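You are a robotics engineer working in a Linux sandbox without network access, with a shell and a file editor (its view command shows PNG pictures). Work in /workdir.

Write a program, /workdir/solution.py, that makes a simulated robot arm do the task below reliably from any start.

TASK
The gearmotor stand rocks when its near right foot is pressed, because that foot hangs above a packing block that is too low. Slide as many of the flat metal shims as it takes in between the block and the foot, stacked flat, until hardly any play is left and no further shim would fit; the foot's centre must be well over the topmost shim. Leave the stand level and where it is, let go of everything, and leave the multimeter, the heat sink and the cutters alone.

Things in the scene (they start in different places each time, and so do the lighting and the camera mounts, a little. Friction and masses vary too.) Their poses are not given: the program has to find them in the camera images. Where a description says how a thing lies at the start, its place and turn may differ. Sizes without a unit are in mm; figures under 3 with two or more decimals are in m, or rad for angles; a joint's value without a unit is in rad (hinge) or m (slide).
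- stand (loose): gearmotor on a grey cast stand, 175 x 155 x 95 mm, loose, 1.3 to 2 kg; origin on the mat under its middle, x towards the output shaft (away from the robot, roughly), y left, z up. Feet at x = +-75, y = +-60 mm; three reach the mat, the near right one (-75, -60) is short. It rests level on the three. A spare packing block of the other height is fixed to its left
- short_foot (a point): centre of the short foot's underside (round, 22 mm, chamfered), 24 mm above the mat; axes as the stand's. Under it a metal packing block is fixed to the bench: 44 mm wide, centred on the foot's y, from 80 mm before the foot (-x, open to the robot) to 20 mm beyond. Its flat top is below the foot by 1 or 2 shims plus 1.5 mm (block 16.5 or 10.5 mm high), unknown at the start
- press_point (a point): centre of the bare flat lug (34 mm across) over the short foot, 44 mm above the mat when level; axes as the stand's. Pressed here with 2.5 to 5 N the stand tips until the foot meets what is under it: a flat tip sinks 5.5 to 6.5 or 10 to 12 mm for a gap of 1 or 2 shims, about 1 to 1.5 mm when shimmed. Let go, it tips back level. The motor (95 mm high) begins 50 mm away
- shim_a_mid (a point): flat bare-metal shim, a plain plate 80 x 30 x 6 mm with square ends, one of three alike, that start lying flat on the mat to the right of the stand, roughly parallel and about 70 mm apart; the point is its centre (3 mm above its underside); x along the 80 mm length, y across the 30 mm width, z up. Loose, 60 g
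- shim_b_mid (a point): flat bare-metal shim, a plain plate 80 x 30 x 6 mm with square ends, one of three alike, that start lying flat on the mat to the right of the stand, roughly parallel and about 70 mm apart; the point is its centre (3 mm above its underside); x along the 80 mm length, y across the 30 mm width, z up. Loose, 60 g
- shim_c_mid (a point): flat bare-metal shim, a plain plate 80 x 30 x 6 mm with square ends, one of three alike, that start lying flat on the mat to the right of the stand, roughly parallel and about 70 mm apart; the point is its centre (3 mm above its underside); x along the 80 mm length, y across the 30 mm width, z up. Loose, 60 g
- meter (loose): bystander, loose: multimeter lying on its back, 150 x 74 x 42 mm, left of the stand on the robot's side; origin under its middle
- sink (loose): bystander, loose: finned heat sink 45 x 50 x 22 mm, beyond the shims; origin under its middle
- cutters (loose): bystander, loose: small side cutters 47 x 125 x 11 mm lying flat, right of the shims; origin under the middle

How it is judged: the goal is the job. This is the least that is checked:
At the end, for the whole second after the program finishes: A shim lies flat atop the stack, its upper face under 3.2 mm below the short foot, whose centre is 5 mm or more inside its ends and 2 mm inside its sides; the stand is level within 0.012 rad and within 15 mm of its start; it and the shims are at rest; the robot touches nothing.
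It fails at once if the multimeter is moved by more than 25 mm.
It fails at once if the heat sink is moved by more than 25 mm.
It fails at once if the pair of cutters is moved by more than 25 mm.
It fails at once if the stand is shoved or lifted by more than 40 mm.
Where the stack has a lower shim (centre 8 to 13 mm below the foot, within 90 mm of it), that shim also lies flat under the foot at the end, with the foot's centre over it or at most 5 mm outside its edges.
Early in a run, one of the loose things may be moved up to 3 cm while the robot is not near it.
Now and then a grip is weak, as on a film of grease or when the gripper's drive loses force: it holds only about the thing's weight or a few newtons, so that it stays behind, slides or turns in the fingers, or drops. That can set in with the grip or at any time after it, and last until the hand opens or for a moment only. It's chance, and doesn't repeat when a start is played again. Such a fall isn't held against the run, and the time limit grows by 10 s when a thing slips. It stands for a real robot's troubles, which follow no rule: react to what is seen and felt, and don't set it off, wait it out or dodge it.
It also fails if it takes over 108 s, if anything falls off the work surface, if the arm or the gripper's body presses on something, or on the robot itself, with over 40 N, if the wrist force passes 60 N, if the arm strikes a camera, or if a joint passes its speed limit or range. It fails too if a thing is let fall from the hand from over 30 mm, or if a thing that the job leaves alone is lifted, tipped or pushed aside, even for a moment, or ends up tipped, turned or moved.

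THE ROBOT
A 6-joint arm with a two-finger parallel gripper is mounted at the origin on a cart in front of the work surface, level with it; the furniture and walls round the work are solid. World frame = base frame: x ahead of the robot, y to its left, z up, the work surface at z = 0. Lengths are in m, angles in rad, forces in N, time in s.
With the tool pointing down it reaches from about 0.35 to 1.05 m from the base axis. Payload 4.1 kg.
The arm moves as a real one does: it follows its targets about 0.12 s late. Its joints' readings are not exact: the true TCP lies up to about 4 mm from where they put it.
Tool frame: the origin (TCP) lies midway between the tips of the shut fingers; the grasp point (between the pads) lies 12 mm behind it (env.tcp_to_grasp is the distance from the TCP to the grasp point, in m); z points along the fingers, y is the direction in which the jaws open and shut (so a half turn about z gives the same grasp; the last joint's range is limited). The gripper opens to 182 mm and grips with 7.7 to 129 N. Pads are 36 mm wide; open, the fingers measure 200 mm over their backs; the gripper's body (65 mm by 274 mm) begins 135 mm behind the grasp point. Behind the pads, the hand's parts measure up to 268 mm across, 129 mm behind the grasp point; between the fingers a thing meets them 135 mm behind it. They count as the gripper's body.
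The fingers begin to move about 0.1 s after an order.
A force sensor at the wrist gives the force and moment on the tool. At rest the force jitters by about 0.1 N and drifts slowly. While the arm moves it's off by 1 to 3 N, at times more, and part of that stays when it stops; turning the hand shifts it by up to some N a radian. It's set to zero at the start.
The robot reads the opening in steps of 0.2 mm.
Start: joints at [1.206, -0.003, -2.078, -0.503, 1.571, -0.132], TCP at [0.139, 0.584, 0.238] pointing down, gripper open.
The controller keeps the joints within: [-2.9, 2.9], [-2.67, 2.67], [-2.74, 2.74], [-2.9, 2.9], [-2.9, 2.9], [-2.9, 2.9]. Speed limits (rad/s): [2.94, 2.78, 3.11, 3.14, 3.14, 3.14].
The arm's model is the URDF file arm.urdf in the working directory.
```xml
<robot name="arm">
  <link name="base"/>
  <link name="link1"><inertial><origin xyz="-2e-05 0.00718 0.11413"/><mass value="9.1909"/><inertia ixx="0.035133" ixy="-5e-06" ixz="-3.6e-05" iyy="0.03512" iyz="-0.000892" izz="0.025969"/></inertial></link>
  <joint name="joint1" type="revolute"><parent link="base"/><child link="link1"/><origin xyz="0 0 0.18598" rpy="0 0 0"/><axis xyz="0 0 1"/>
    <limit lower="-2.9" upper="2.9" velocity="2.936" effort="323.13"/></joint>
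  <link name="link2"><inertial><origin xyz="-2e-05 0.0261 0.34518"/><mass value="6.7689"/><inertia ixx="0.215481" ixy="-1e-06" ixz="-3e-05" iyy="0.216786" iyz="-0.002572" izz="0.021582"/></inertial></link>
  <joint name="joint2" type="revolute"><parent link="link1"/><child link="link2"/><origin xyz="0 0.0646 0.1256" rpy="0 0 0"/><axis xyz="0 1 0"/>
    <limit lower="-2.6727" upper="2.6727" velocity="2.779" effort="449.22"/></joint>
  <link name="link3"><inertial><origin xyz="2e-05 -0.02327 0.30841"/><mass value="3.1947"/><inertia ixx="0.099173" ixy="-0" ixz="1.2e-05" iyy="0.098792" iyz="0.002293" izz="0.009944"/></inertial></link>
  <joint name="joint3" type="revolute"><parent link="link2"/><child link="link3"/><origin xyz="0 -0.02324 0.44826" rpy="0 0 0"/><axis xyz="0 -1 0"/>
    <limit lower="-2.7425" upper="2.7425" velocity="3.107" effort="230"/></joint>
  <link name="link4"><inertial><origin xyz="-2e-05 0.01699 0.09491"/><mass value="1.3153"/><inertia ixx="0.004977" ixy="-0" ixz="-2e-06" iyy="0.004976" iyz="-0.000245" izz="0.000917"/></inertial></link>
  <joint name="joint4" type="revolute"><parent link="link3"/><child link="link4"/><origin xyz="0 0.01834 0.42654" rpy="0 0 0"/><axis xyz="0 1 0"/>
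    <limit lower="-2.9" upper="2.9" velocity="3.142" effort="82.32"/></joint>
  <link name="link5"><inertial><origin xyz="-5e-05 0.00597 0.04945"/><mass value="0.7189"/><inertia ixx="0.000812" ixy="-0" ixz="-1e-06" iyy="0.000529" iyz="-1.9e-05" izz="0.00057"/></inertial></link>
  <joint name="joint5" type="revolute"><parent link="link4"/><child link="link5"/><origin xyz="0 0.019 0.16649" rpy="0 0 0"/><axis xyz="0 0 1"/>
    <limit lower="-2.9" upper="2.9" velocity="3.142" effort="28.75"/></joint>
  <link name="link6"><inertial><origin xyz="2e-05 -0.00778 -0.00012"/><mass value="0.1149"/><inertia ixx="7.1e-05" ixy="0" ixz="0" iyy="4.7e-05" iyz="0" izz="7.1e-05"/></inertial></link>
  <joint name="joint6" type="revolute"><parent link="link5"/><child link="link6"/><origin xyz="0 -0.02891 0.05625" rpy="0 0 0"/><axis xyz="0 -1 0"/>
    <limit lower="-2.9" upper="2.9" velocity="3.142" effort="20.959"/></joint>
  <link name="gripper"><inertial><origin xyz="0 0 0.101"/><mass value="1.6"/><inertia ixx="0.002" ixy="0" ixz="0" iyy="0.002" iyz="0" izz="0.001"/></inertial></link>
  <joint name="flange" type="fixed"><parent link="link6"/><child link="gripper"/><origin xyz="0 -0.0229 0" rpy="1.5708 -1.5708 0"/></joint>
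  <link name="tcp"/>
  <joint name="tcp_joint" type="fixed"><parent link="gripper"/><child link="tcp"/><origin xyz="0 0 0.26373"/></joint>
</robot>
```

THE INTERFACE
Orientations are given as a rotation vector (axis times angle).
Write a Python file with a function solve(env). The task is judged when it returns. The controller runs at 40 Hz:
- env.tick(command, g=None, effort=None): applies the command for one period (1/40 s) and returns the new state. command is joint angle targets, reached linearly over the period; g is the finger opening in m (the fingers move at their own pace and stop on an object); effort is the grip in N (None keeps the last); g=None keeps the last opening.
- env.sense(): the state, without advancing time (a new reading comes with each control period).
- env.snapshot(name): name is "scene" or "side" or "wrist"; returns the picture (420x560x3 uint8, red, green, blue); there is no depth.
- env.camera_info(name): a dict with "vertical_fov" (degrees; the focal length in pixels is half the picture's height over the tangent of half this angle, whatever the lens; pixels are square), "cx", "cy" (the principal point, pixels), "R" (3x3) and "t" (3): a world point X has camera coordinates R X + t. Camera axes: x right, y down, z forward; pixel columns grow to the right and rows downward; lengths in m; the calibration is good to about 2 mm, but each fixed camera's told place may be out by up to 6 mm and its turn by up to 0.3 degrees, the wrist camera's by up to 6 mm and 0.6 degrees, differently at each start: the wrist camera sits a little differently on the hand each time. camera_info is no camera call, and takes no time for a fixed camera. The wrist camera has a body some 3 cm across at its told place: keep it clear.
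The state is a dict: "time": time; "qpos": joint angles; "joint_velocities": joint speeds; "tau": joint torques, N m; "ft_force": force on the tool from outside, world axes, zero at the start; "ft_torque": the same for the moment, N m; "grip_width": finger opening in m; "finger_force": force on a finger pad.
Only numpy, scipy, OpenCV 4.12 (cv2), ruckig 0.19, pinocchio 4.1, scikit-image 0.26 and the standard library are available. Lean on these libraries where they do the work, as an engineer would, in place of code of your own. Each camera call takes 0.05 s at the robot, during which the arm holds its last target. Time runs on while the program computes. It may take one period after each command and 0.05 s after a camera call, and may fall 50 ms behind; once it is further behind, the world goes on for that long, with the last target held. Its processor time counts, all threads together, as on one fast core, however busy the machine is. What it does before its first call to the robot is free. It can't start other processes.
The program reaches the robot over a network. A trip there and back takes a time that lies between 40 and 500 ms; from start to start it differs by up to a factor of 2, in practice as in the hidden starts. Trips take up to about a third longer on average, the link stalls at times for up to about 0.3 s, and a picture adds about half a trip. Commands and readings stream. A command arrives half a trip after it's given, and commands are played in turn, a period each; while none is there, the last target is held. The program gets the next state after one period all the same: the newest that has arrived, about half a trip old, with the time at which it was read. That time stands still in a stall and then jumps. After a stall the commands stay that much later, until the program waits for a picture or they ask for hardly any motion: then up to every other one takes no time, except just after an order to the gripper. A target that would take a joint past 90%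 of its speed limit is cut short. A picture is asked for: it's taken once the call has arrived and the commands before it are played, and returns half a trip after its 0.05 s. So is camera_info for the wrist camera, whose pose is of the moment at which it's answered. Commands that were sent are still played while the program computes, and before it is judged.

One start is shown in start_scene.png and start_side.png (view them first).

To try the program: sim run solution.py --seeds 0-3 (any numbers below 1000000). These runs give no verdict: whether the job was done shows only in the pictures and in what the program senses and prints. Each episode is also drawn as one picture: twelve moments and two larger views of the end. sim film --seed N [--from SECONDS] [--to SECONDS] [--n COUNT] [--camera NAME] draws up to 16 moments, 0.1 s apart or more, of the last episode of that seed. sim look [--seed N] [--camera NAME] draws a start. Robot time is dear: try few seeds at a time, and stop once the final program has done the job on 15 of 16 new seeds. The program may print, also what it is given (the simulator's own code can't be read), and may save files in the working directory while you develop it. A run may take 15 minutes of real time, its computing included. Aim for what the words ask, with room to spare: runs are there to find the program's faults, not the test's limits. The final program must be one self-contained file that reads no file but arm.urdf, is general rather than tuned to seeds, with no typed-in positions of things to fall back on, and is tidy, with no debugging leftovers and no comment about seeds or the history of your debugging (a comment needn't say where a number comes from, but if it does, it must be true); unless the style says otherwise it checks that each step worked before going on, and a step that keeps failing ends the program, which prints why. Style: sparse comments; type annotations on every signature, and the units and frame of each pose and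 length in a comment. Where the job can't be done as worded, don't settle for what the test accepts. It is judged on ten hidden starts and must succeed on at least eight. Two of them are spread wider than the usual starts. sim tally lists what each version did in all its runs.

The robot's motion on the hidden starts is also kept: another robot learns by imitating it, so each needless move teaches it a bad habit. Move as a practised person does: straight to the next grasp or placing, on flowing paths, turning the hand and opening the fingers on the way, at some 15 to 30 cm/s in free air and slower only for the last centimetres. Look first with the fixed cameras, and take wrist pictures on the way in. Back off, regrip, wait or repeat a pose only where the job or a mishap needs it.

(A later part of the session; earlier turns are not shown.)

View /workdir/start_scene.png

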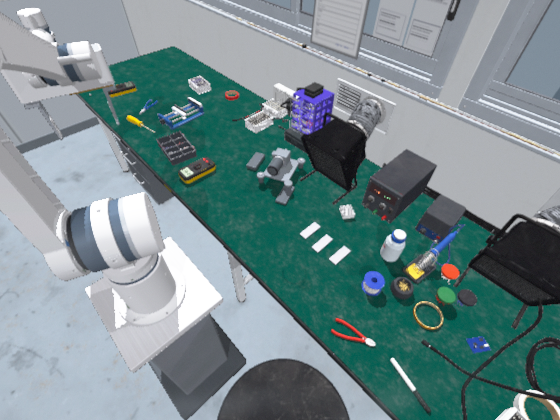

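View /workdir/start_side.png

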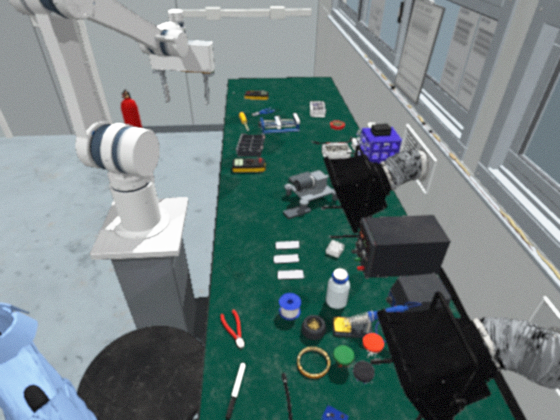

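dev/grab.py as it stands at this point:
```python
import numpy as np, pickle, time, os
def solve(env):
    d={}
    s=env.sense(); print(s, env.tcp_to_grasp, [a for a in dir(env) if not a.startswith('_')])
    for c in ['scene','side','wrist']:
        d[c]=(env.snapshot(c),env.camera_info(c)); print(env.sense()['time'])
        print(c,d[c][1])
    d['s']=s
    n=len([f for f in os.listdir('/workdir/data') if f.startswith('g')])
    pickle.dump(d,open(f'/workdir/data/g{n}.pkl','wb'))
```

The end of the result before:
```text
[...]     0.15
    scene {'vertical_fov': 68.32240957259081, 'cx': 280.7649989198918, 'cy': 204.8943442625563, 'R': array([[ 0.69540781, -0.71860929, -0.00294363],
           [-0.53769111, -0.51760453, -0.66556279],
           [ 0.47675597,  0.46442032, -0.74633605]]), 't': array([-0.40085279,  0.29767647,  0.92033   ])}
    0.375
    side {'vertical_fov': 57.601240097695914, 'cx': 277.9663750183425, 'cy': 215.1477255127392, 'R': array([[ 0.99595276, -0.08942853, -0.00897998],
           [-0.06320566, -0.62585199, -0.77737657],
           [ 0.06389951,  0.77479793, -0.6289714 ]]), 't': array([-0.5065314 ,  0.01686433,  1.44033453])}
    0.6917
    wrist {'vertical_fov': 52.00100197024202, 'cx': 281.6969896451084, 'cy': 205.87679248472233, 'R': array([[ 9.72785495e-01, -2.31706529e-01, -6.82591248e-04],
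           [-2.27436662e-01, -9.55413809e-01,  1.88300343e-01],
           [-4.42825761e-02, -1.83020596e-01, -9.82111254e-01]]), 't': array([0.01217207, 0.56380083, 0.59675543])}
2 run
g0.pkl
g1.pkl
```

```bash
cd /workdir; cat > dev/util.py <<'E'
import numpy as np, cv2, pickle, pinocchio as pin
m=pin.buildModelFromUrdf('/workdir/arm.urdf'); dd=m.createData(); fid=m.getFrameId('tcp')
def fk(q):
    pin.framesForwardKinematics(m,dd,np.array(q)); return dd.oMf[fid].homogeneous.copy()
def proj(ci,X):
    f=210/np.tan(np.radians(ci['vertical_fov'])/2)
    p=np.asarray(X)@ci['R'].T+ci['t']
    return np.stack([ci['cx']+f*p[...,0]/p[...,2],ci['cy']+f*p[...,1]/p[...,2]],-1)
def ortho(im,ci,x0,x1,y0,y1,z,res):
    xs=np.arange(x1,x0,-res); ys=np.arange(y1,y0,-res)
    X,Y=np.meshgrid(xs,ys,indexing='ij')
    uv=proj(ci,np.stack([X,Y,np.full_like(X,z)],-1)).astype(np.float32)
    return cv2.remap(im,uv[...,0],uv[...,1],cv2.INTER_CUBIC)
def save(n,im): cv2.imwrite(n,im[...,::-1] if im.ndim==3 else im)
E
cat > dev/a.py <<'E'
from util import *
np.set_printoptions(precision=4,suppress=True)
rows=[]
for i in range(2):
    d=pickle.load(open(f'/workdir/data/g{i}.pkl','rb'))
    T=fk(d['s']['qpos']); print(T)
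    for c in ['scene','side','wrist']:
        ci=d[c][1]; print(c,-ci['R'].T@ci['t'])
    C=np.eye(4);C[:3,:3]=ci['R'];C[:3,3]=ci['t']
    print(np.linalg.inv(T)@np.linalg.inv(C))
    rows.append(np.hstack([ortho(*d[c],0.3,1.0,-0.55,0.4,0.005,0.001) for c in ['scene','side']]))
save('/workdir/pics/o.png',np.vstack(rows))
E
cd dev; python a.py
```

View /workdir/pics/o.png

```text
[[ 0.2317  0.9728 -0.0005  0.1388]
 [ 0.9728 -0.2317 -0.0013  0.5832]
 [-0.0014 -0.0002 -1.      0.2378]
 [ 0.      0.      0.      1.    ]]
scene [ 0.     -0.5614  0.8838]
side [ 0.4135 -1.1507  0.9145]
wrist [0.1428 0.6507 0.4799]
[[-0.     -0.9824 -0.1869  0.0662]
 [ 1.      0.0001 -0.0005 -0.0118]
 [ 0.0005 -0.1869  0.9824 -0.2423]
 [ 0.      0.      0.      1.    ]]
[[ 0.2316  0.9728 -0.0005  0.1388]
 [ 0.9728 -0.2316 -0.0013  0.5833]
 [-0.0014 -0.0002 -1.      0.2378]
 [ 0.      0.      0.      1.    ]]
scene [-0.0161 -0.5798  0.8811]
side [ 0.3959 -1.1557  0.8913]
wrist [0.1428 0.6507 0.4799]
[[-0.0001 -0.9824 -0.1869  0.0662]
 [ 1.      0.     -0.0005 -0.0118]
 [ 0.0005 -0.1869  0.9824 -0.2422]
 [ 0.      0.      0.      1.    ]]
```

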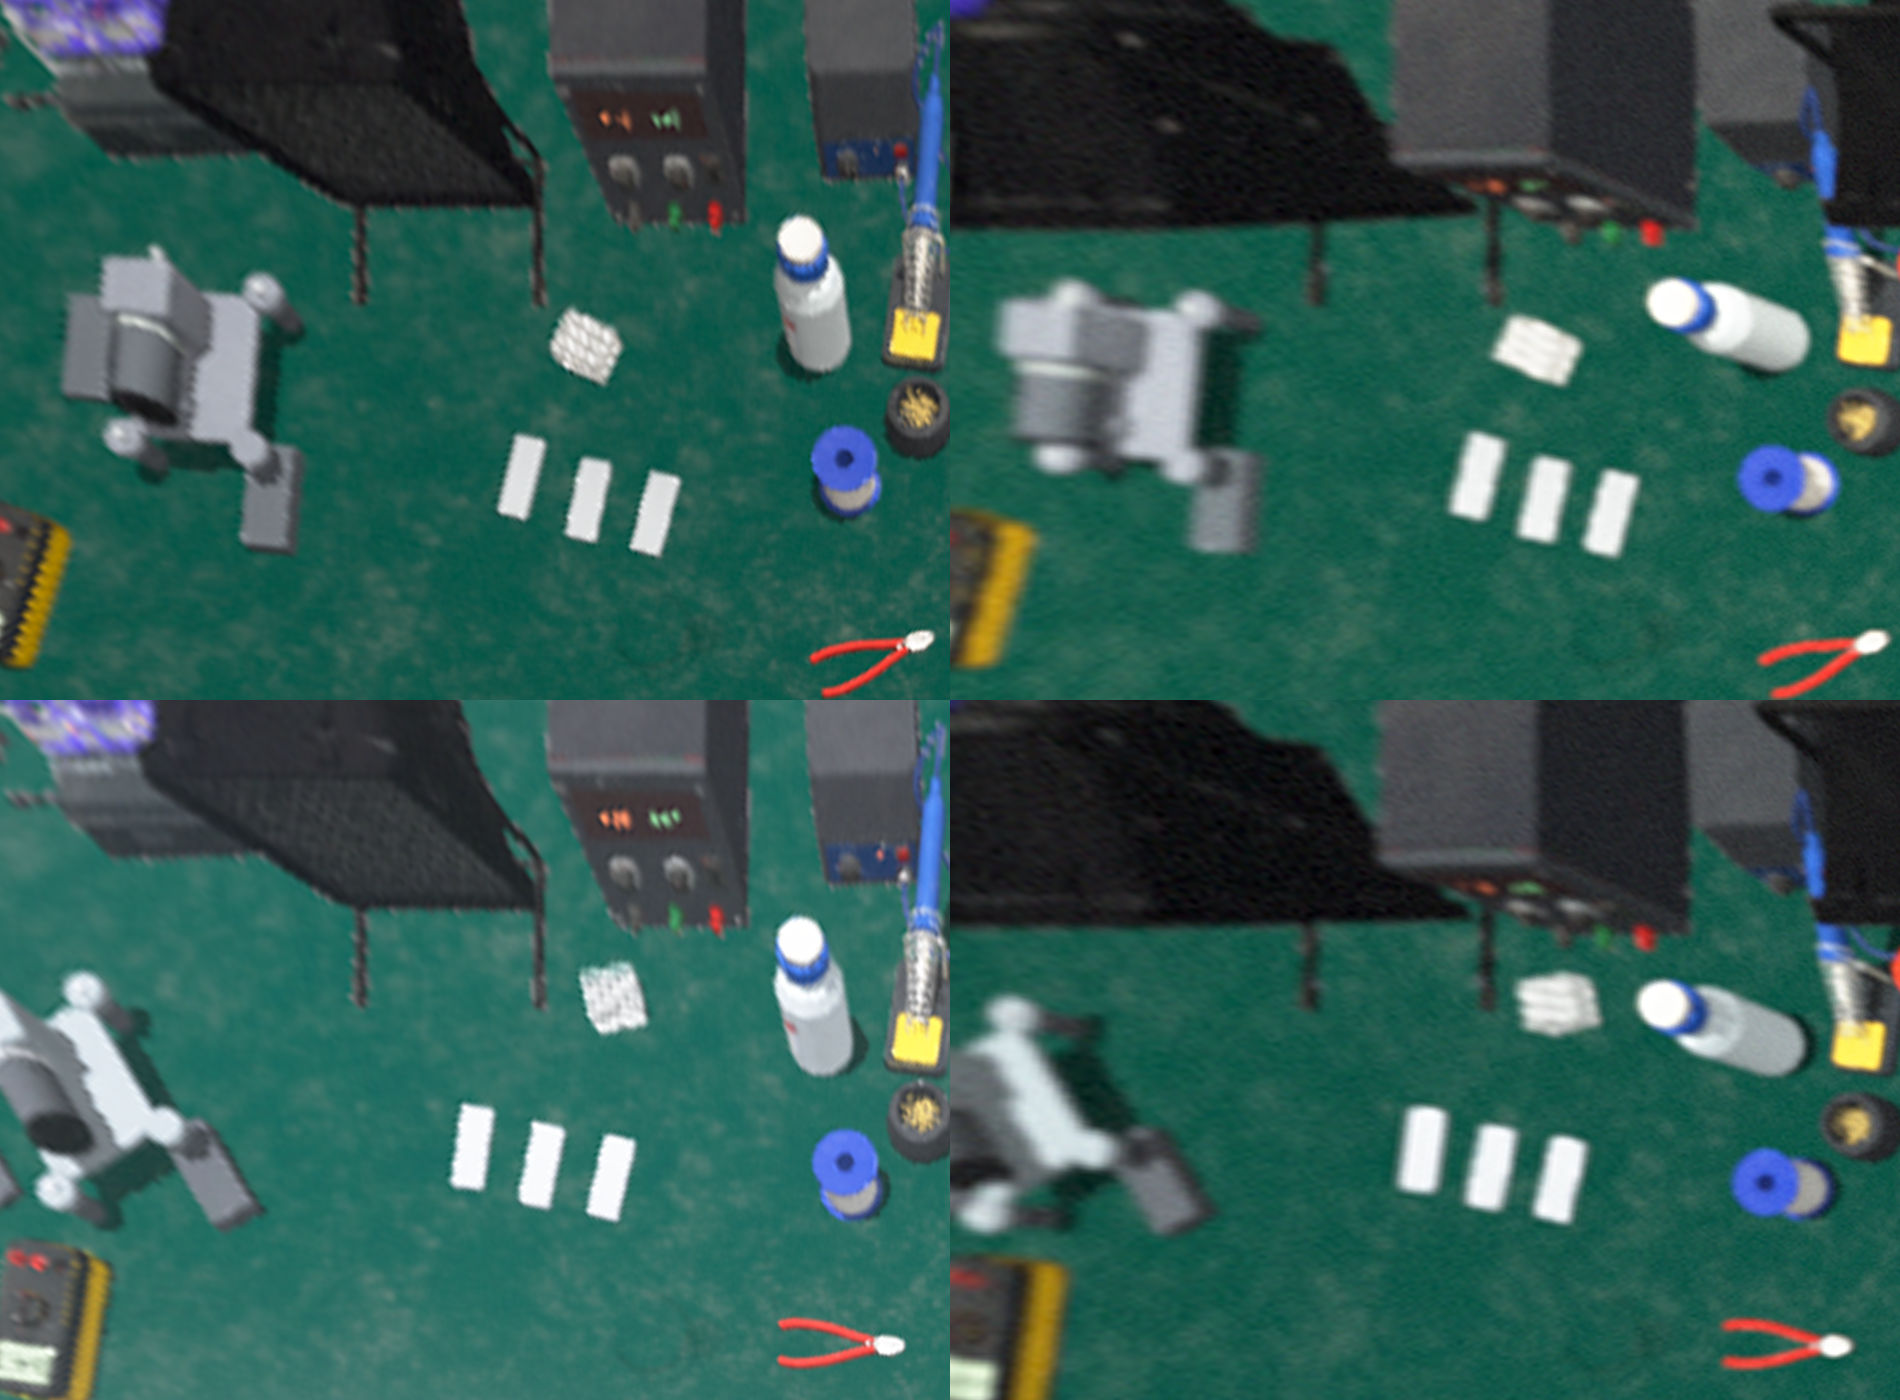

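```bash
cd /workdir; cat > dev/exp1.py <<'E'
import numpy as np, pickle, pinocchio as pin
from scipy.spatial.transform import Rotation as Ro
m=pin.buildModelFromUrdf('arm.urdf'); dd=m.createData(); fid=m.getFrameId('tcp')
def fk(q):
    pin.framesForwardKinematics(m,dd,np.array(q)); return dd.oMf[fid].homogeneous.copy()
def rot(yaw,pitch=0):
    return Ro.from_euler('ZYX',[yaw,pitch,np.pi]).as_matrix()
def ik(p,q):
    R=rot(p[3],p[4]); q=q.copy()
    for i in range(6):
        T=fk(q); e=np.r_[p[:3]-T[:3,3],pin.log3(R@T[:3,:3].T)]
        if np.abs(e).max()<1e-7: break
        q+=np.linalg.solve(pin.computeFrameJacobian(m,dd,q,fid,pin.LOCAL_WORLD_ALIGNED),e)
    return q
def solve(env):
    s=env.sense(); q=s['qpos'].copy(); T=fk(q); p=np.r_[T[:3,3],np.arctan2(T[1,0],T[0,0]),0]
    log=[];pics=[]
    def tick(pp,g=None,e=None):
        nonlocal q,p,s
        p=np.array(pp,float); q=ik(p,q); s=env.tick(q,g,e)
        log.append(np.r_[s['time'],p[:3],fk(s['qpos'])[:3,3],s['ft_force'],s['ft_torque'],s['grip_width'],s['finger_force']])
    def move(t,T,g=None,e=None):
        a=p.copy(); t=np.array(t,float); n=int(T*40)
        for i in range(1,n+1):
            u=i/n; tick(a+(t-a)*(10*u**3-15*u**4+6*u**5),g,e)
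    def pic():
        move(p,0.3); im=env.snapshot('wrist'); pics.append((im,env.camera_info('wrist'),env.sense()))
    def touch(v,zmin,th):
        move(p,0.4); f0=s['ft_force'][2]
        while p[2]>zmin and s['ft_force'][2]-f0<th: tick(p-[0,0,v/40,0,0])
        move(p,0.5); print('touch',p,fk(s['qpos'])[:3,3],s['ft_force'][2]-f0,s['time'])
    pic()
    move([0.53,0.19,0.2,-0.09,0],2.5); pic()
    move([0.53,0.17,0.13,-0.09,0],1); pic()
    move([0.42,0.13,0.13,-0.09,0],1)
    move([0.45,0.13,0.05,-0.09,-0.8],2); pic()
    move([0.43,0.0,0.13,-0.09,0],2,0.054)
    y=-0.21; c=np.array([0.523,-0.121])-0.022*np.array([np.cos(y),np.sin(y)])
    move([*c,0.06,y,0],1.5); pic()
    move([*c,0.012,y,0],1); pic()
    touch(0.004,-0.006,2); z=p[2]
    move(p+[0,0,0.002,0,0],0.6); pic()
    move(p,1.2,0.0,40); pic()
    move(p+[0,0,0.035,0,0],0.7); pic()
    y=-0.09; c=np.array([0.53,0.127])-0.095*np.array([np.cos(y),np.sin(y)])
    move([*c,p[2],y,0],1.5); pic()
    move([*c,0.024,y,0],0.6)
    touch(0.004,0.003,2); pic()
    move(p+[0,0,0.004,0,0],0.6); pic()
    pickle.dump((np.array(log),pics),open('/workdir/data/e1.pkl','wb'))
E
sim run dev/exp1.py --seeds 0; cd dev; cat > b.py <<'E'
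from util import *
log,pics=pickle.load(open('/workdir/data/e1.pkl','rb'))
ims=[p[0] for p in pics]
save('/workdir/pics/o.png',np.vstack([np.hstack(ims[i:i+3]) for i in range(0,12,3)]))
save('/workdir/pics/o2.png',cv2.resize(np.vstack([i[:300] for i in (ims[2],ims[3])]),None,fx=2.6,fy=2.6,interpolation=cv2.INTER_CUBIC))
E
python b.py; python -c "import matplotlib"
```

View /workdir/pics/o.png

View /workdir/pics/o2.png

```text
seed 0: stopped at 8.57 s: the force at the wrist passed 60 N (8.57 s)
  peaks (forces smoothed over 0.04 s; joint_speed as a share of its limit): {'wrist_N': 60.76, 'joint_speed': 0.9}
seed 0 drawn, picture: /workdir/pics/film_3_0.png
1 run
Traceback (most recent call last):
  File "/workdir/dev/b.py", line 2, in <module>
    log,pics=pickle.load(open('/workdir/data/e1.pkl','rb'))
                         ~~~~^^^^^^^^^^^^^^^^^^^^^^^^^^^^^
FileNotFoundError: [Errno 2] No such file or directory: '/workdir/data/e1.pkl'
Traceback (most recent call last):
  File "<string>", line 1, in <module>
    import matplotlib
ModuleNotFoundError: No module named 'matplotlib'
```

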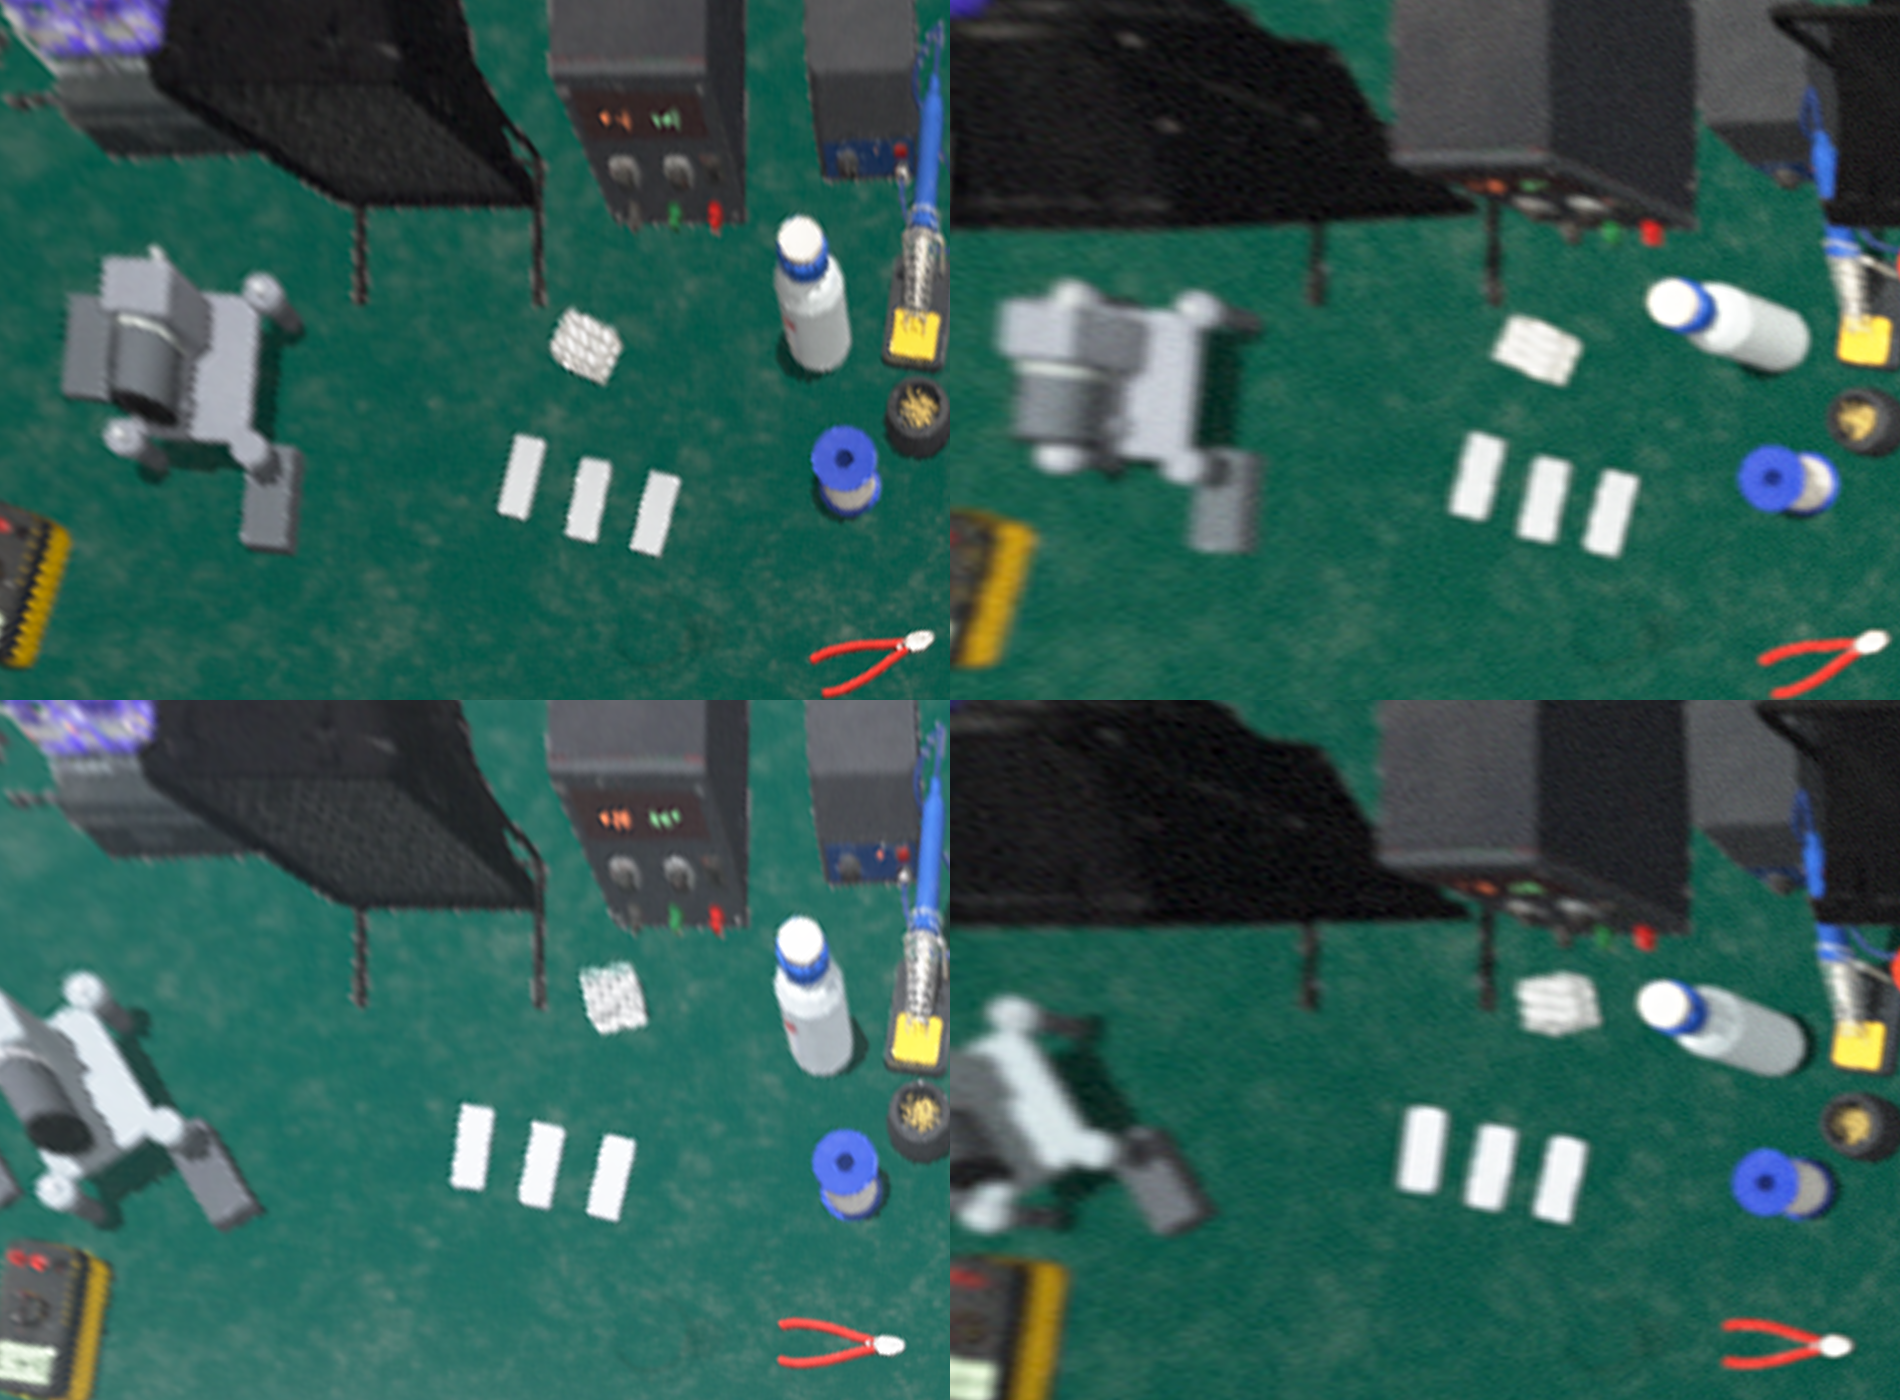

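```text
The path /workdir/pics/o2.png does not exist. Please provide a valid path.
```

View /workdir/pics/film_3_0.png

```bash
cd /workdir; cat > dev/c.py <<'E'
import sys; sys.path.insert(0,'dev')
from exp1 import *
np.set_printoptions(precision=3,suppress=True)
q=np.array([1.206, -0.003, -2.078, -0.503, 1.571, -0.132])
T=fk(q); p=np.r_[T[:3,3],np.arctan2(T[1,0],T[0,0]),0]
for t in [[0.53,0.19,0.2,-0.09,0],[0.42,0.13,0.13,-0.09,0],[0.45,0.13,0.05,-0.09,-0.4],[0.45,0.13,0.05,-0.09,-0.8]]:
    for u in np.linspace(0,1,50): q=ik(p+(np.array(t)-p)*u,q)
    p=np.array(t); print(q,fk(q)[:3,2])
for r in [0.30,0.33,0.35,0.38,0.42,0.5]:
    q=np.array([0, 0.1, -2.3, -0.7, 1.571, 0])
    for u in range(4): q=ik(np.array([r,0,0.0,0,0]),q)
    print(r,q)
E
python dev/c.py
```

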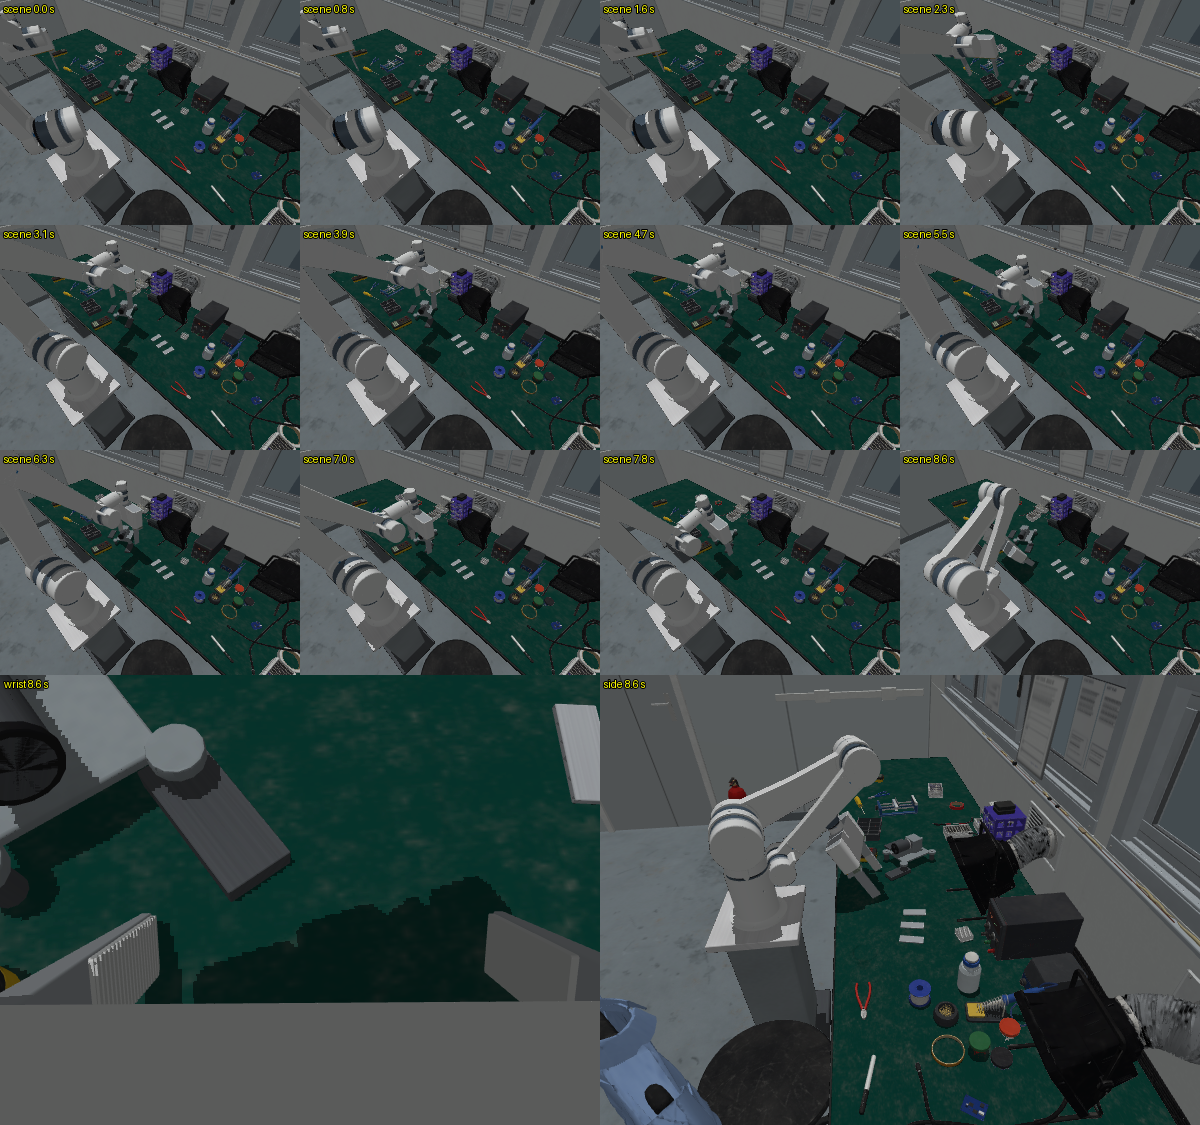

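```text
[ 0.204 -0.034 -2.214 -0.609  1.571  0.294] [-0. -0. -1.]
[ 0.12  -0.197 -2.567 -0.799  1.571  0.21 ] [ 0. -0. -1.]
[ 0.184  0.684 -2.796 -2.296  1.465  0.253] [ 0.388 -0.035 -0.921]
[ 0.294  1.456 -2.639 -3.287  1.298  0.275] [ 0.714 -0.064 -0.697]
0.3 [-0.265  0.343 -2.997 -1.769  1.571 -0.265]
0.33 [-0.241  0.291 -2.923 -1.644  1.571 -0.241]
0.35 [-0.227  0.283 -2.875 -1.587  1.571 -0.227]
0.38 [-0.209  0.287 -2.803 -1.519  1.571 -0.209]
0.42 [-0.188  0.308 -2.707 -1.444  1.571 -0.188]
0.5 [-0.158  0.376 -2.513 -1.318  1.571 -0.158]
```

```bash
cd /workdir; python - <<'E'
s=open('dev/exp1.py').read()
s=s.replace("    move([0.42,0.13,0.13,-0.09,0],1)\n    move([0.45,0.13,0.05,-0.09,-0.8],2); pic()\n    move([0.43,0.0,0.13,-0.09,0],2,0.054)\n","    move([0.48,0.09,0.12,-0.09,0],1,0.054); pic()\n")
s=s.replace("def solve(env):","def solve(env):\n    global log,pics\n    try: run(env)\n    finally: pickle.dump((np.array(log),pics),open('/workdir/data/e1.pkl','wb'))\ndef run(env):\n    global log,pics")
s=s.replace("pics.append((im,env.camera_info('wrist'),env.sense()))","pics.append((im,env.camera_info('wrist'),env.sense())); pickle.dump((np.array(log),pics),open('/workdir/data/e1.pkl','wb'))")
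s=s.replace("touch(0.004","touch(0.003")
open('dev/exp1.py','w').write(s)
E
sim run dev/exp1.py --seeds 0; sed -i '/print/{s/; print(env.sense.*//}' dev/grab.py; sed -i '/print(c,/d; s/; print(s, .*//' dev/grab.py; sim run dev/grab.py --seeds 2-11 | grep -c ran; cd dev; python b.py
```

```text
seed 0: ran (33.63 s)
  peaks (forces smoothed over 0.04 s; joint_speed as a share of its limit): {'wrist_N': 22.27, 'joint_speed': 0.28}
  printed:
    touch [ 0.50148332 -0.11641388  0.007275   -0.21        0.        ] [ 0.50184917 -0.11666853  0.00798809] 19.94785068274989 14.2
    touch [ 0.43538449  0.13553846  0.002925   -0.09        0.        ] [0.4356292  0.13517699 0.00304629] -0.17653639681831262 29.8833
seed 0 drawn, picture: /workdir/pics/film_4_0.png
1 run
10
```

View /workdir/pics/o.png

View /workdir/pics/o2.png

```bash
cd /workdir/dev; cat > a.py <<'E'
from util import *
ims=[]
for i in range(12):
    d=pickle.load(open(f'/workdir/data/g{i}.pkl','rb'))
    ims.append(ortho(*d['scene'],0.3,0.9,-0.5,0.6,0.005,0.0018))
save('/workdir/pics/o3.png',np.vstack([np.hstack(ims[i:i+3]) for i in range(0,12,3)]))
np.set_printoptions(precision=2,suppress=True,linewidth=200)
log,pics=pickle.load(open('/workdir/data/e1.pkl','rb'))
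log[:,1:7]*=1000; log[:,13]*=1000
print(log[(log[:,0]>10.5)&(log[:,0]<18)][::3])
E
python a.py
```

View /workdir/pics/o3.png

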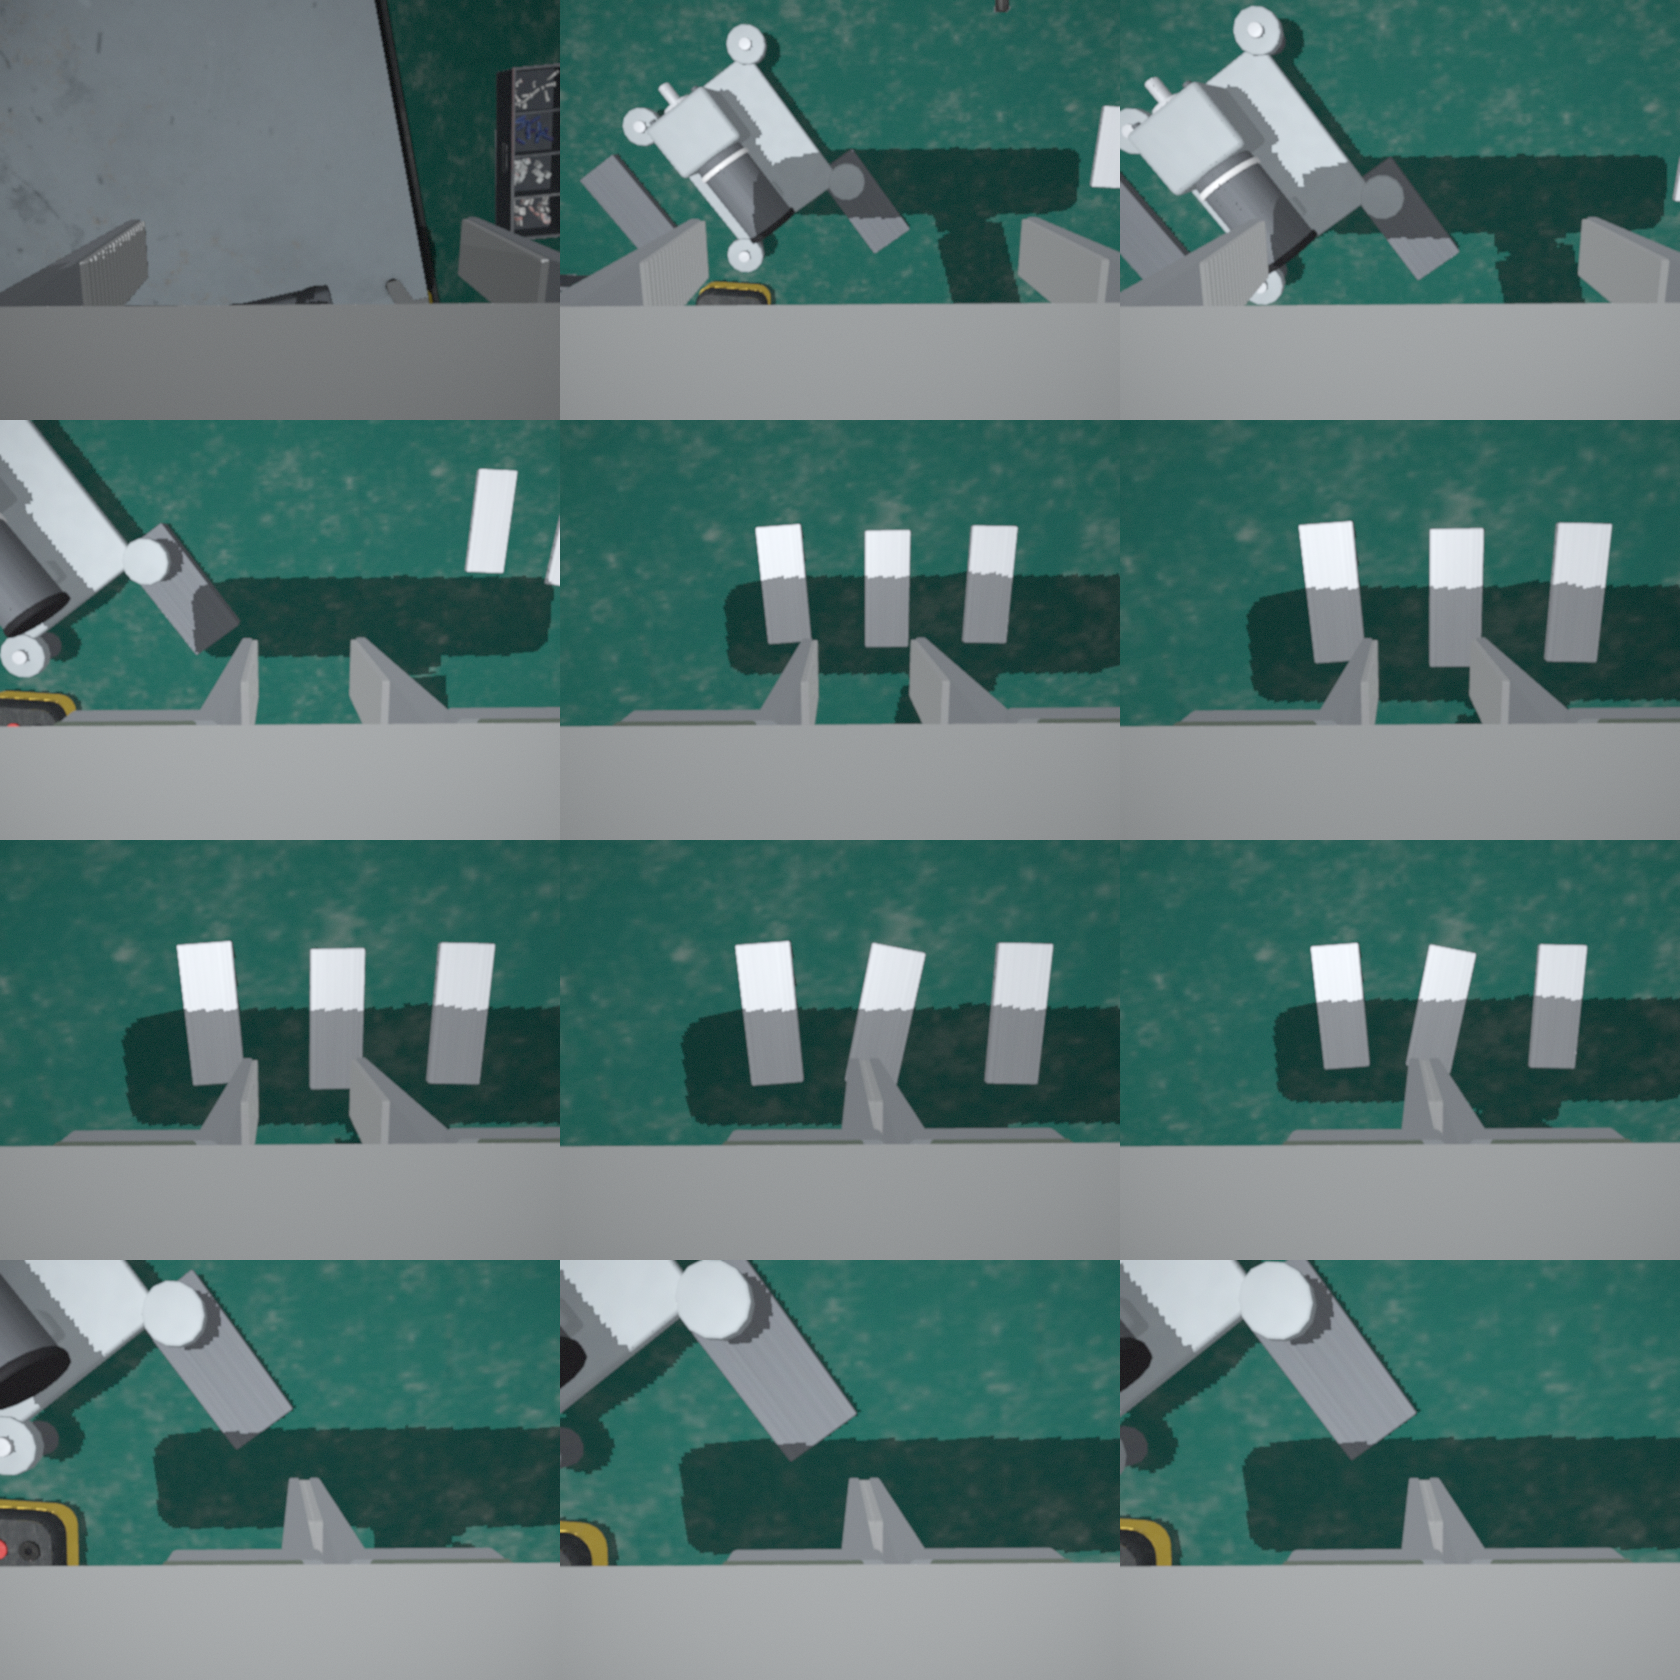

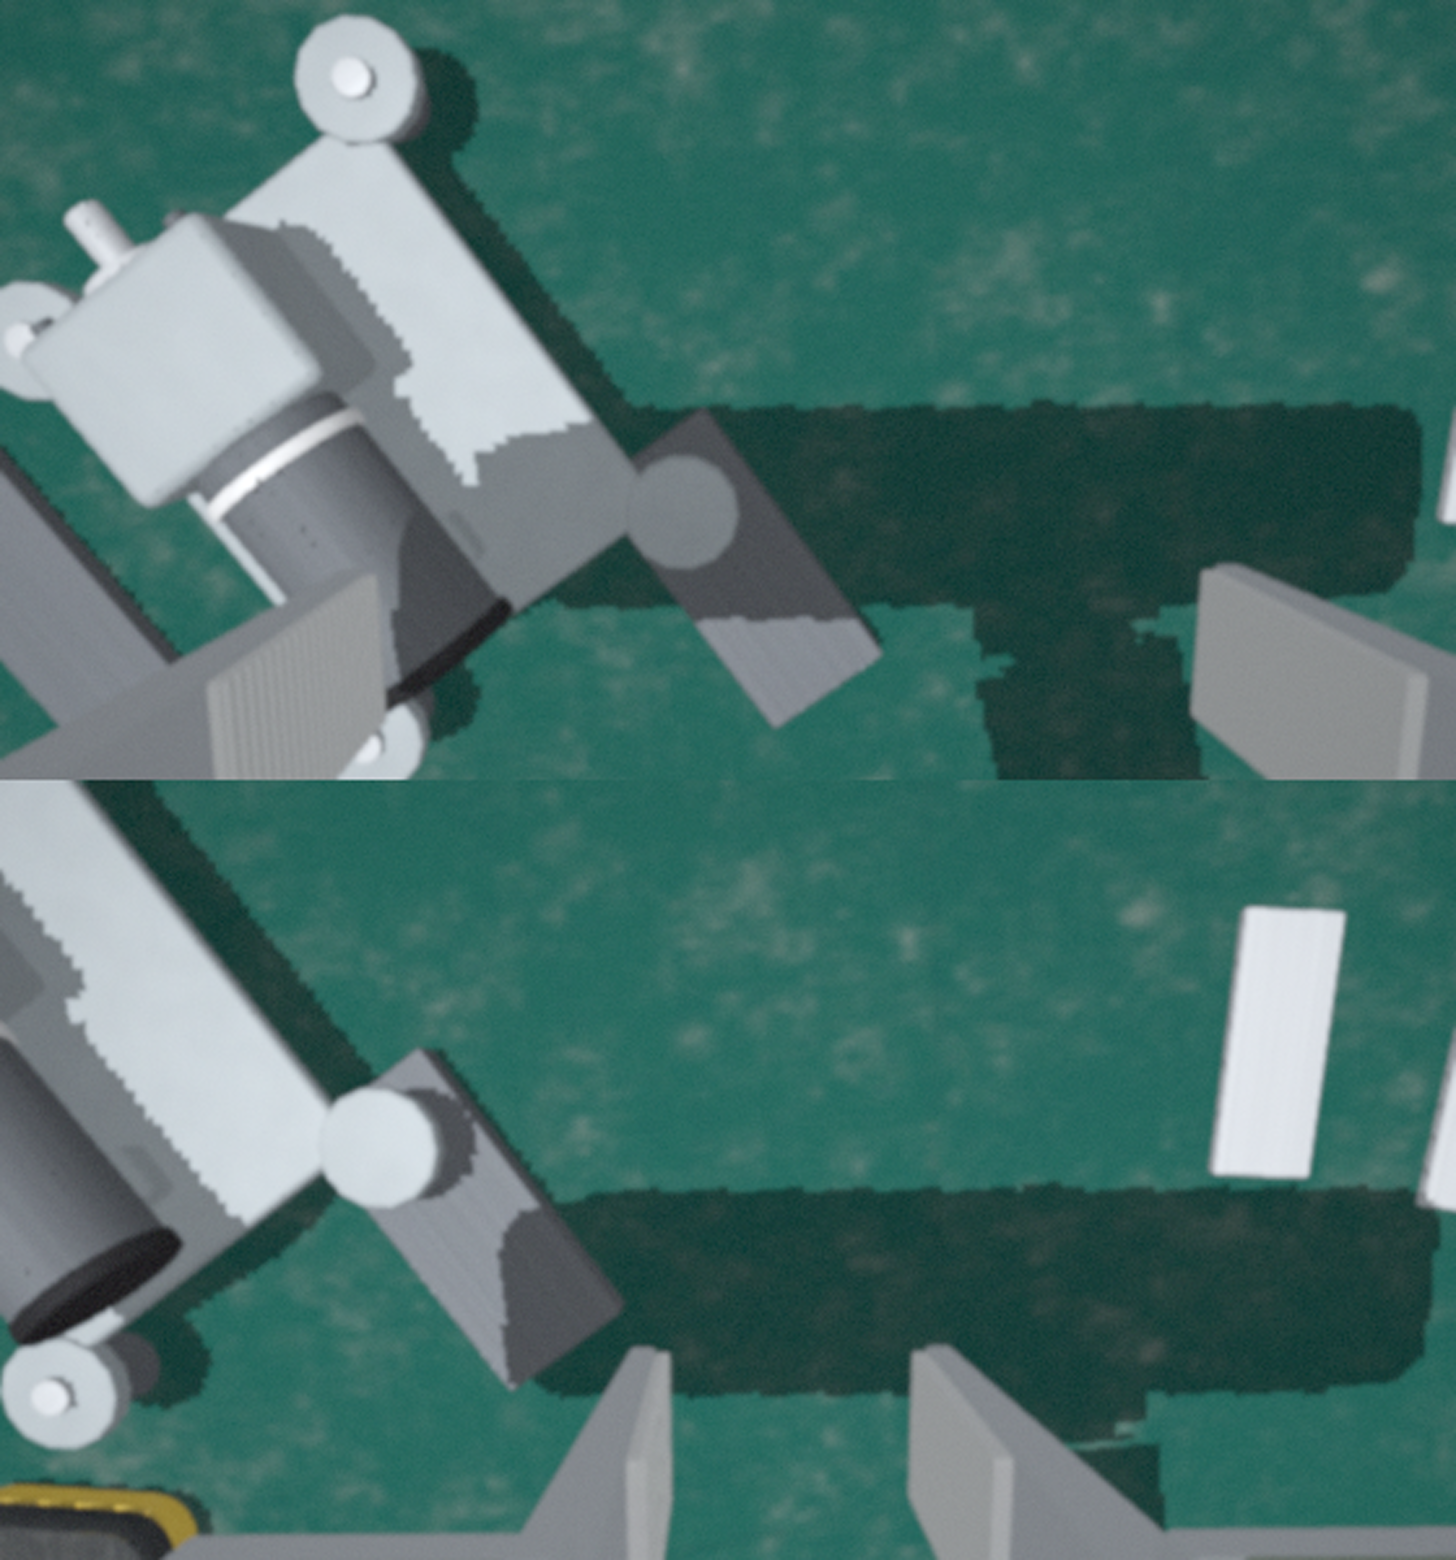

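```text
[[  10.53  501.48 -116.41 ...   -0.08   53.94    0.  ]
 [  10.6   501.48 -116.41 ...   -0.08   53.94    0.  ]
 [  10.67  501.48 -116.41 ...   -0.08   53.94    0.  ]
 ...
 [  17.85  501.48 -116.41 ...   -0.04    0.52   11.11]
 [  17.93  501.48 -116.41 ...   -0.07    0.52    0.37]
 [  17.99  501.48 -116.41 ...   -0.08    0.52    0.  ]]
```

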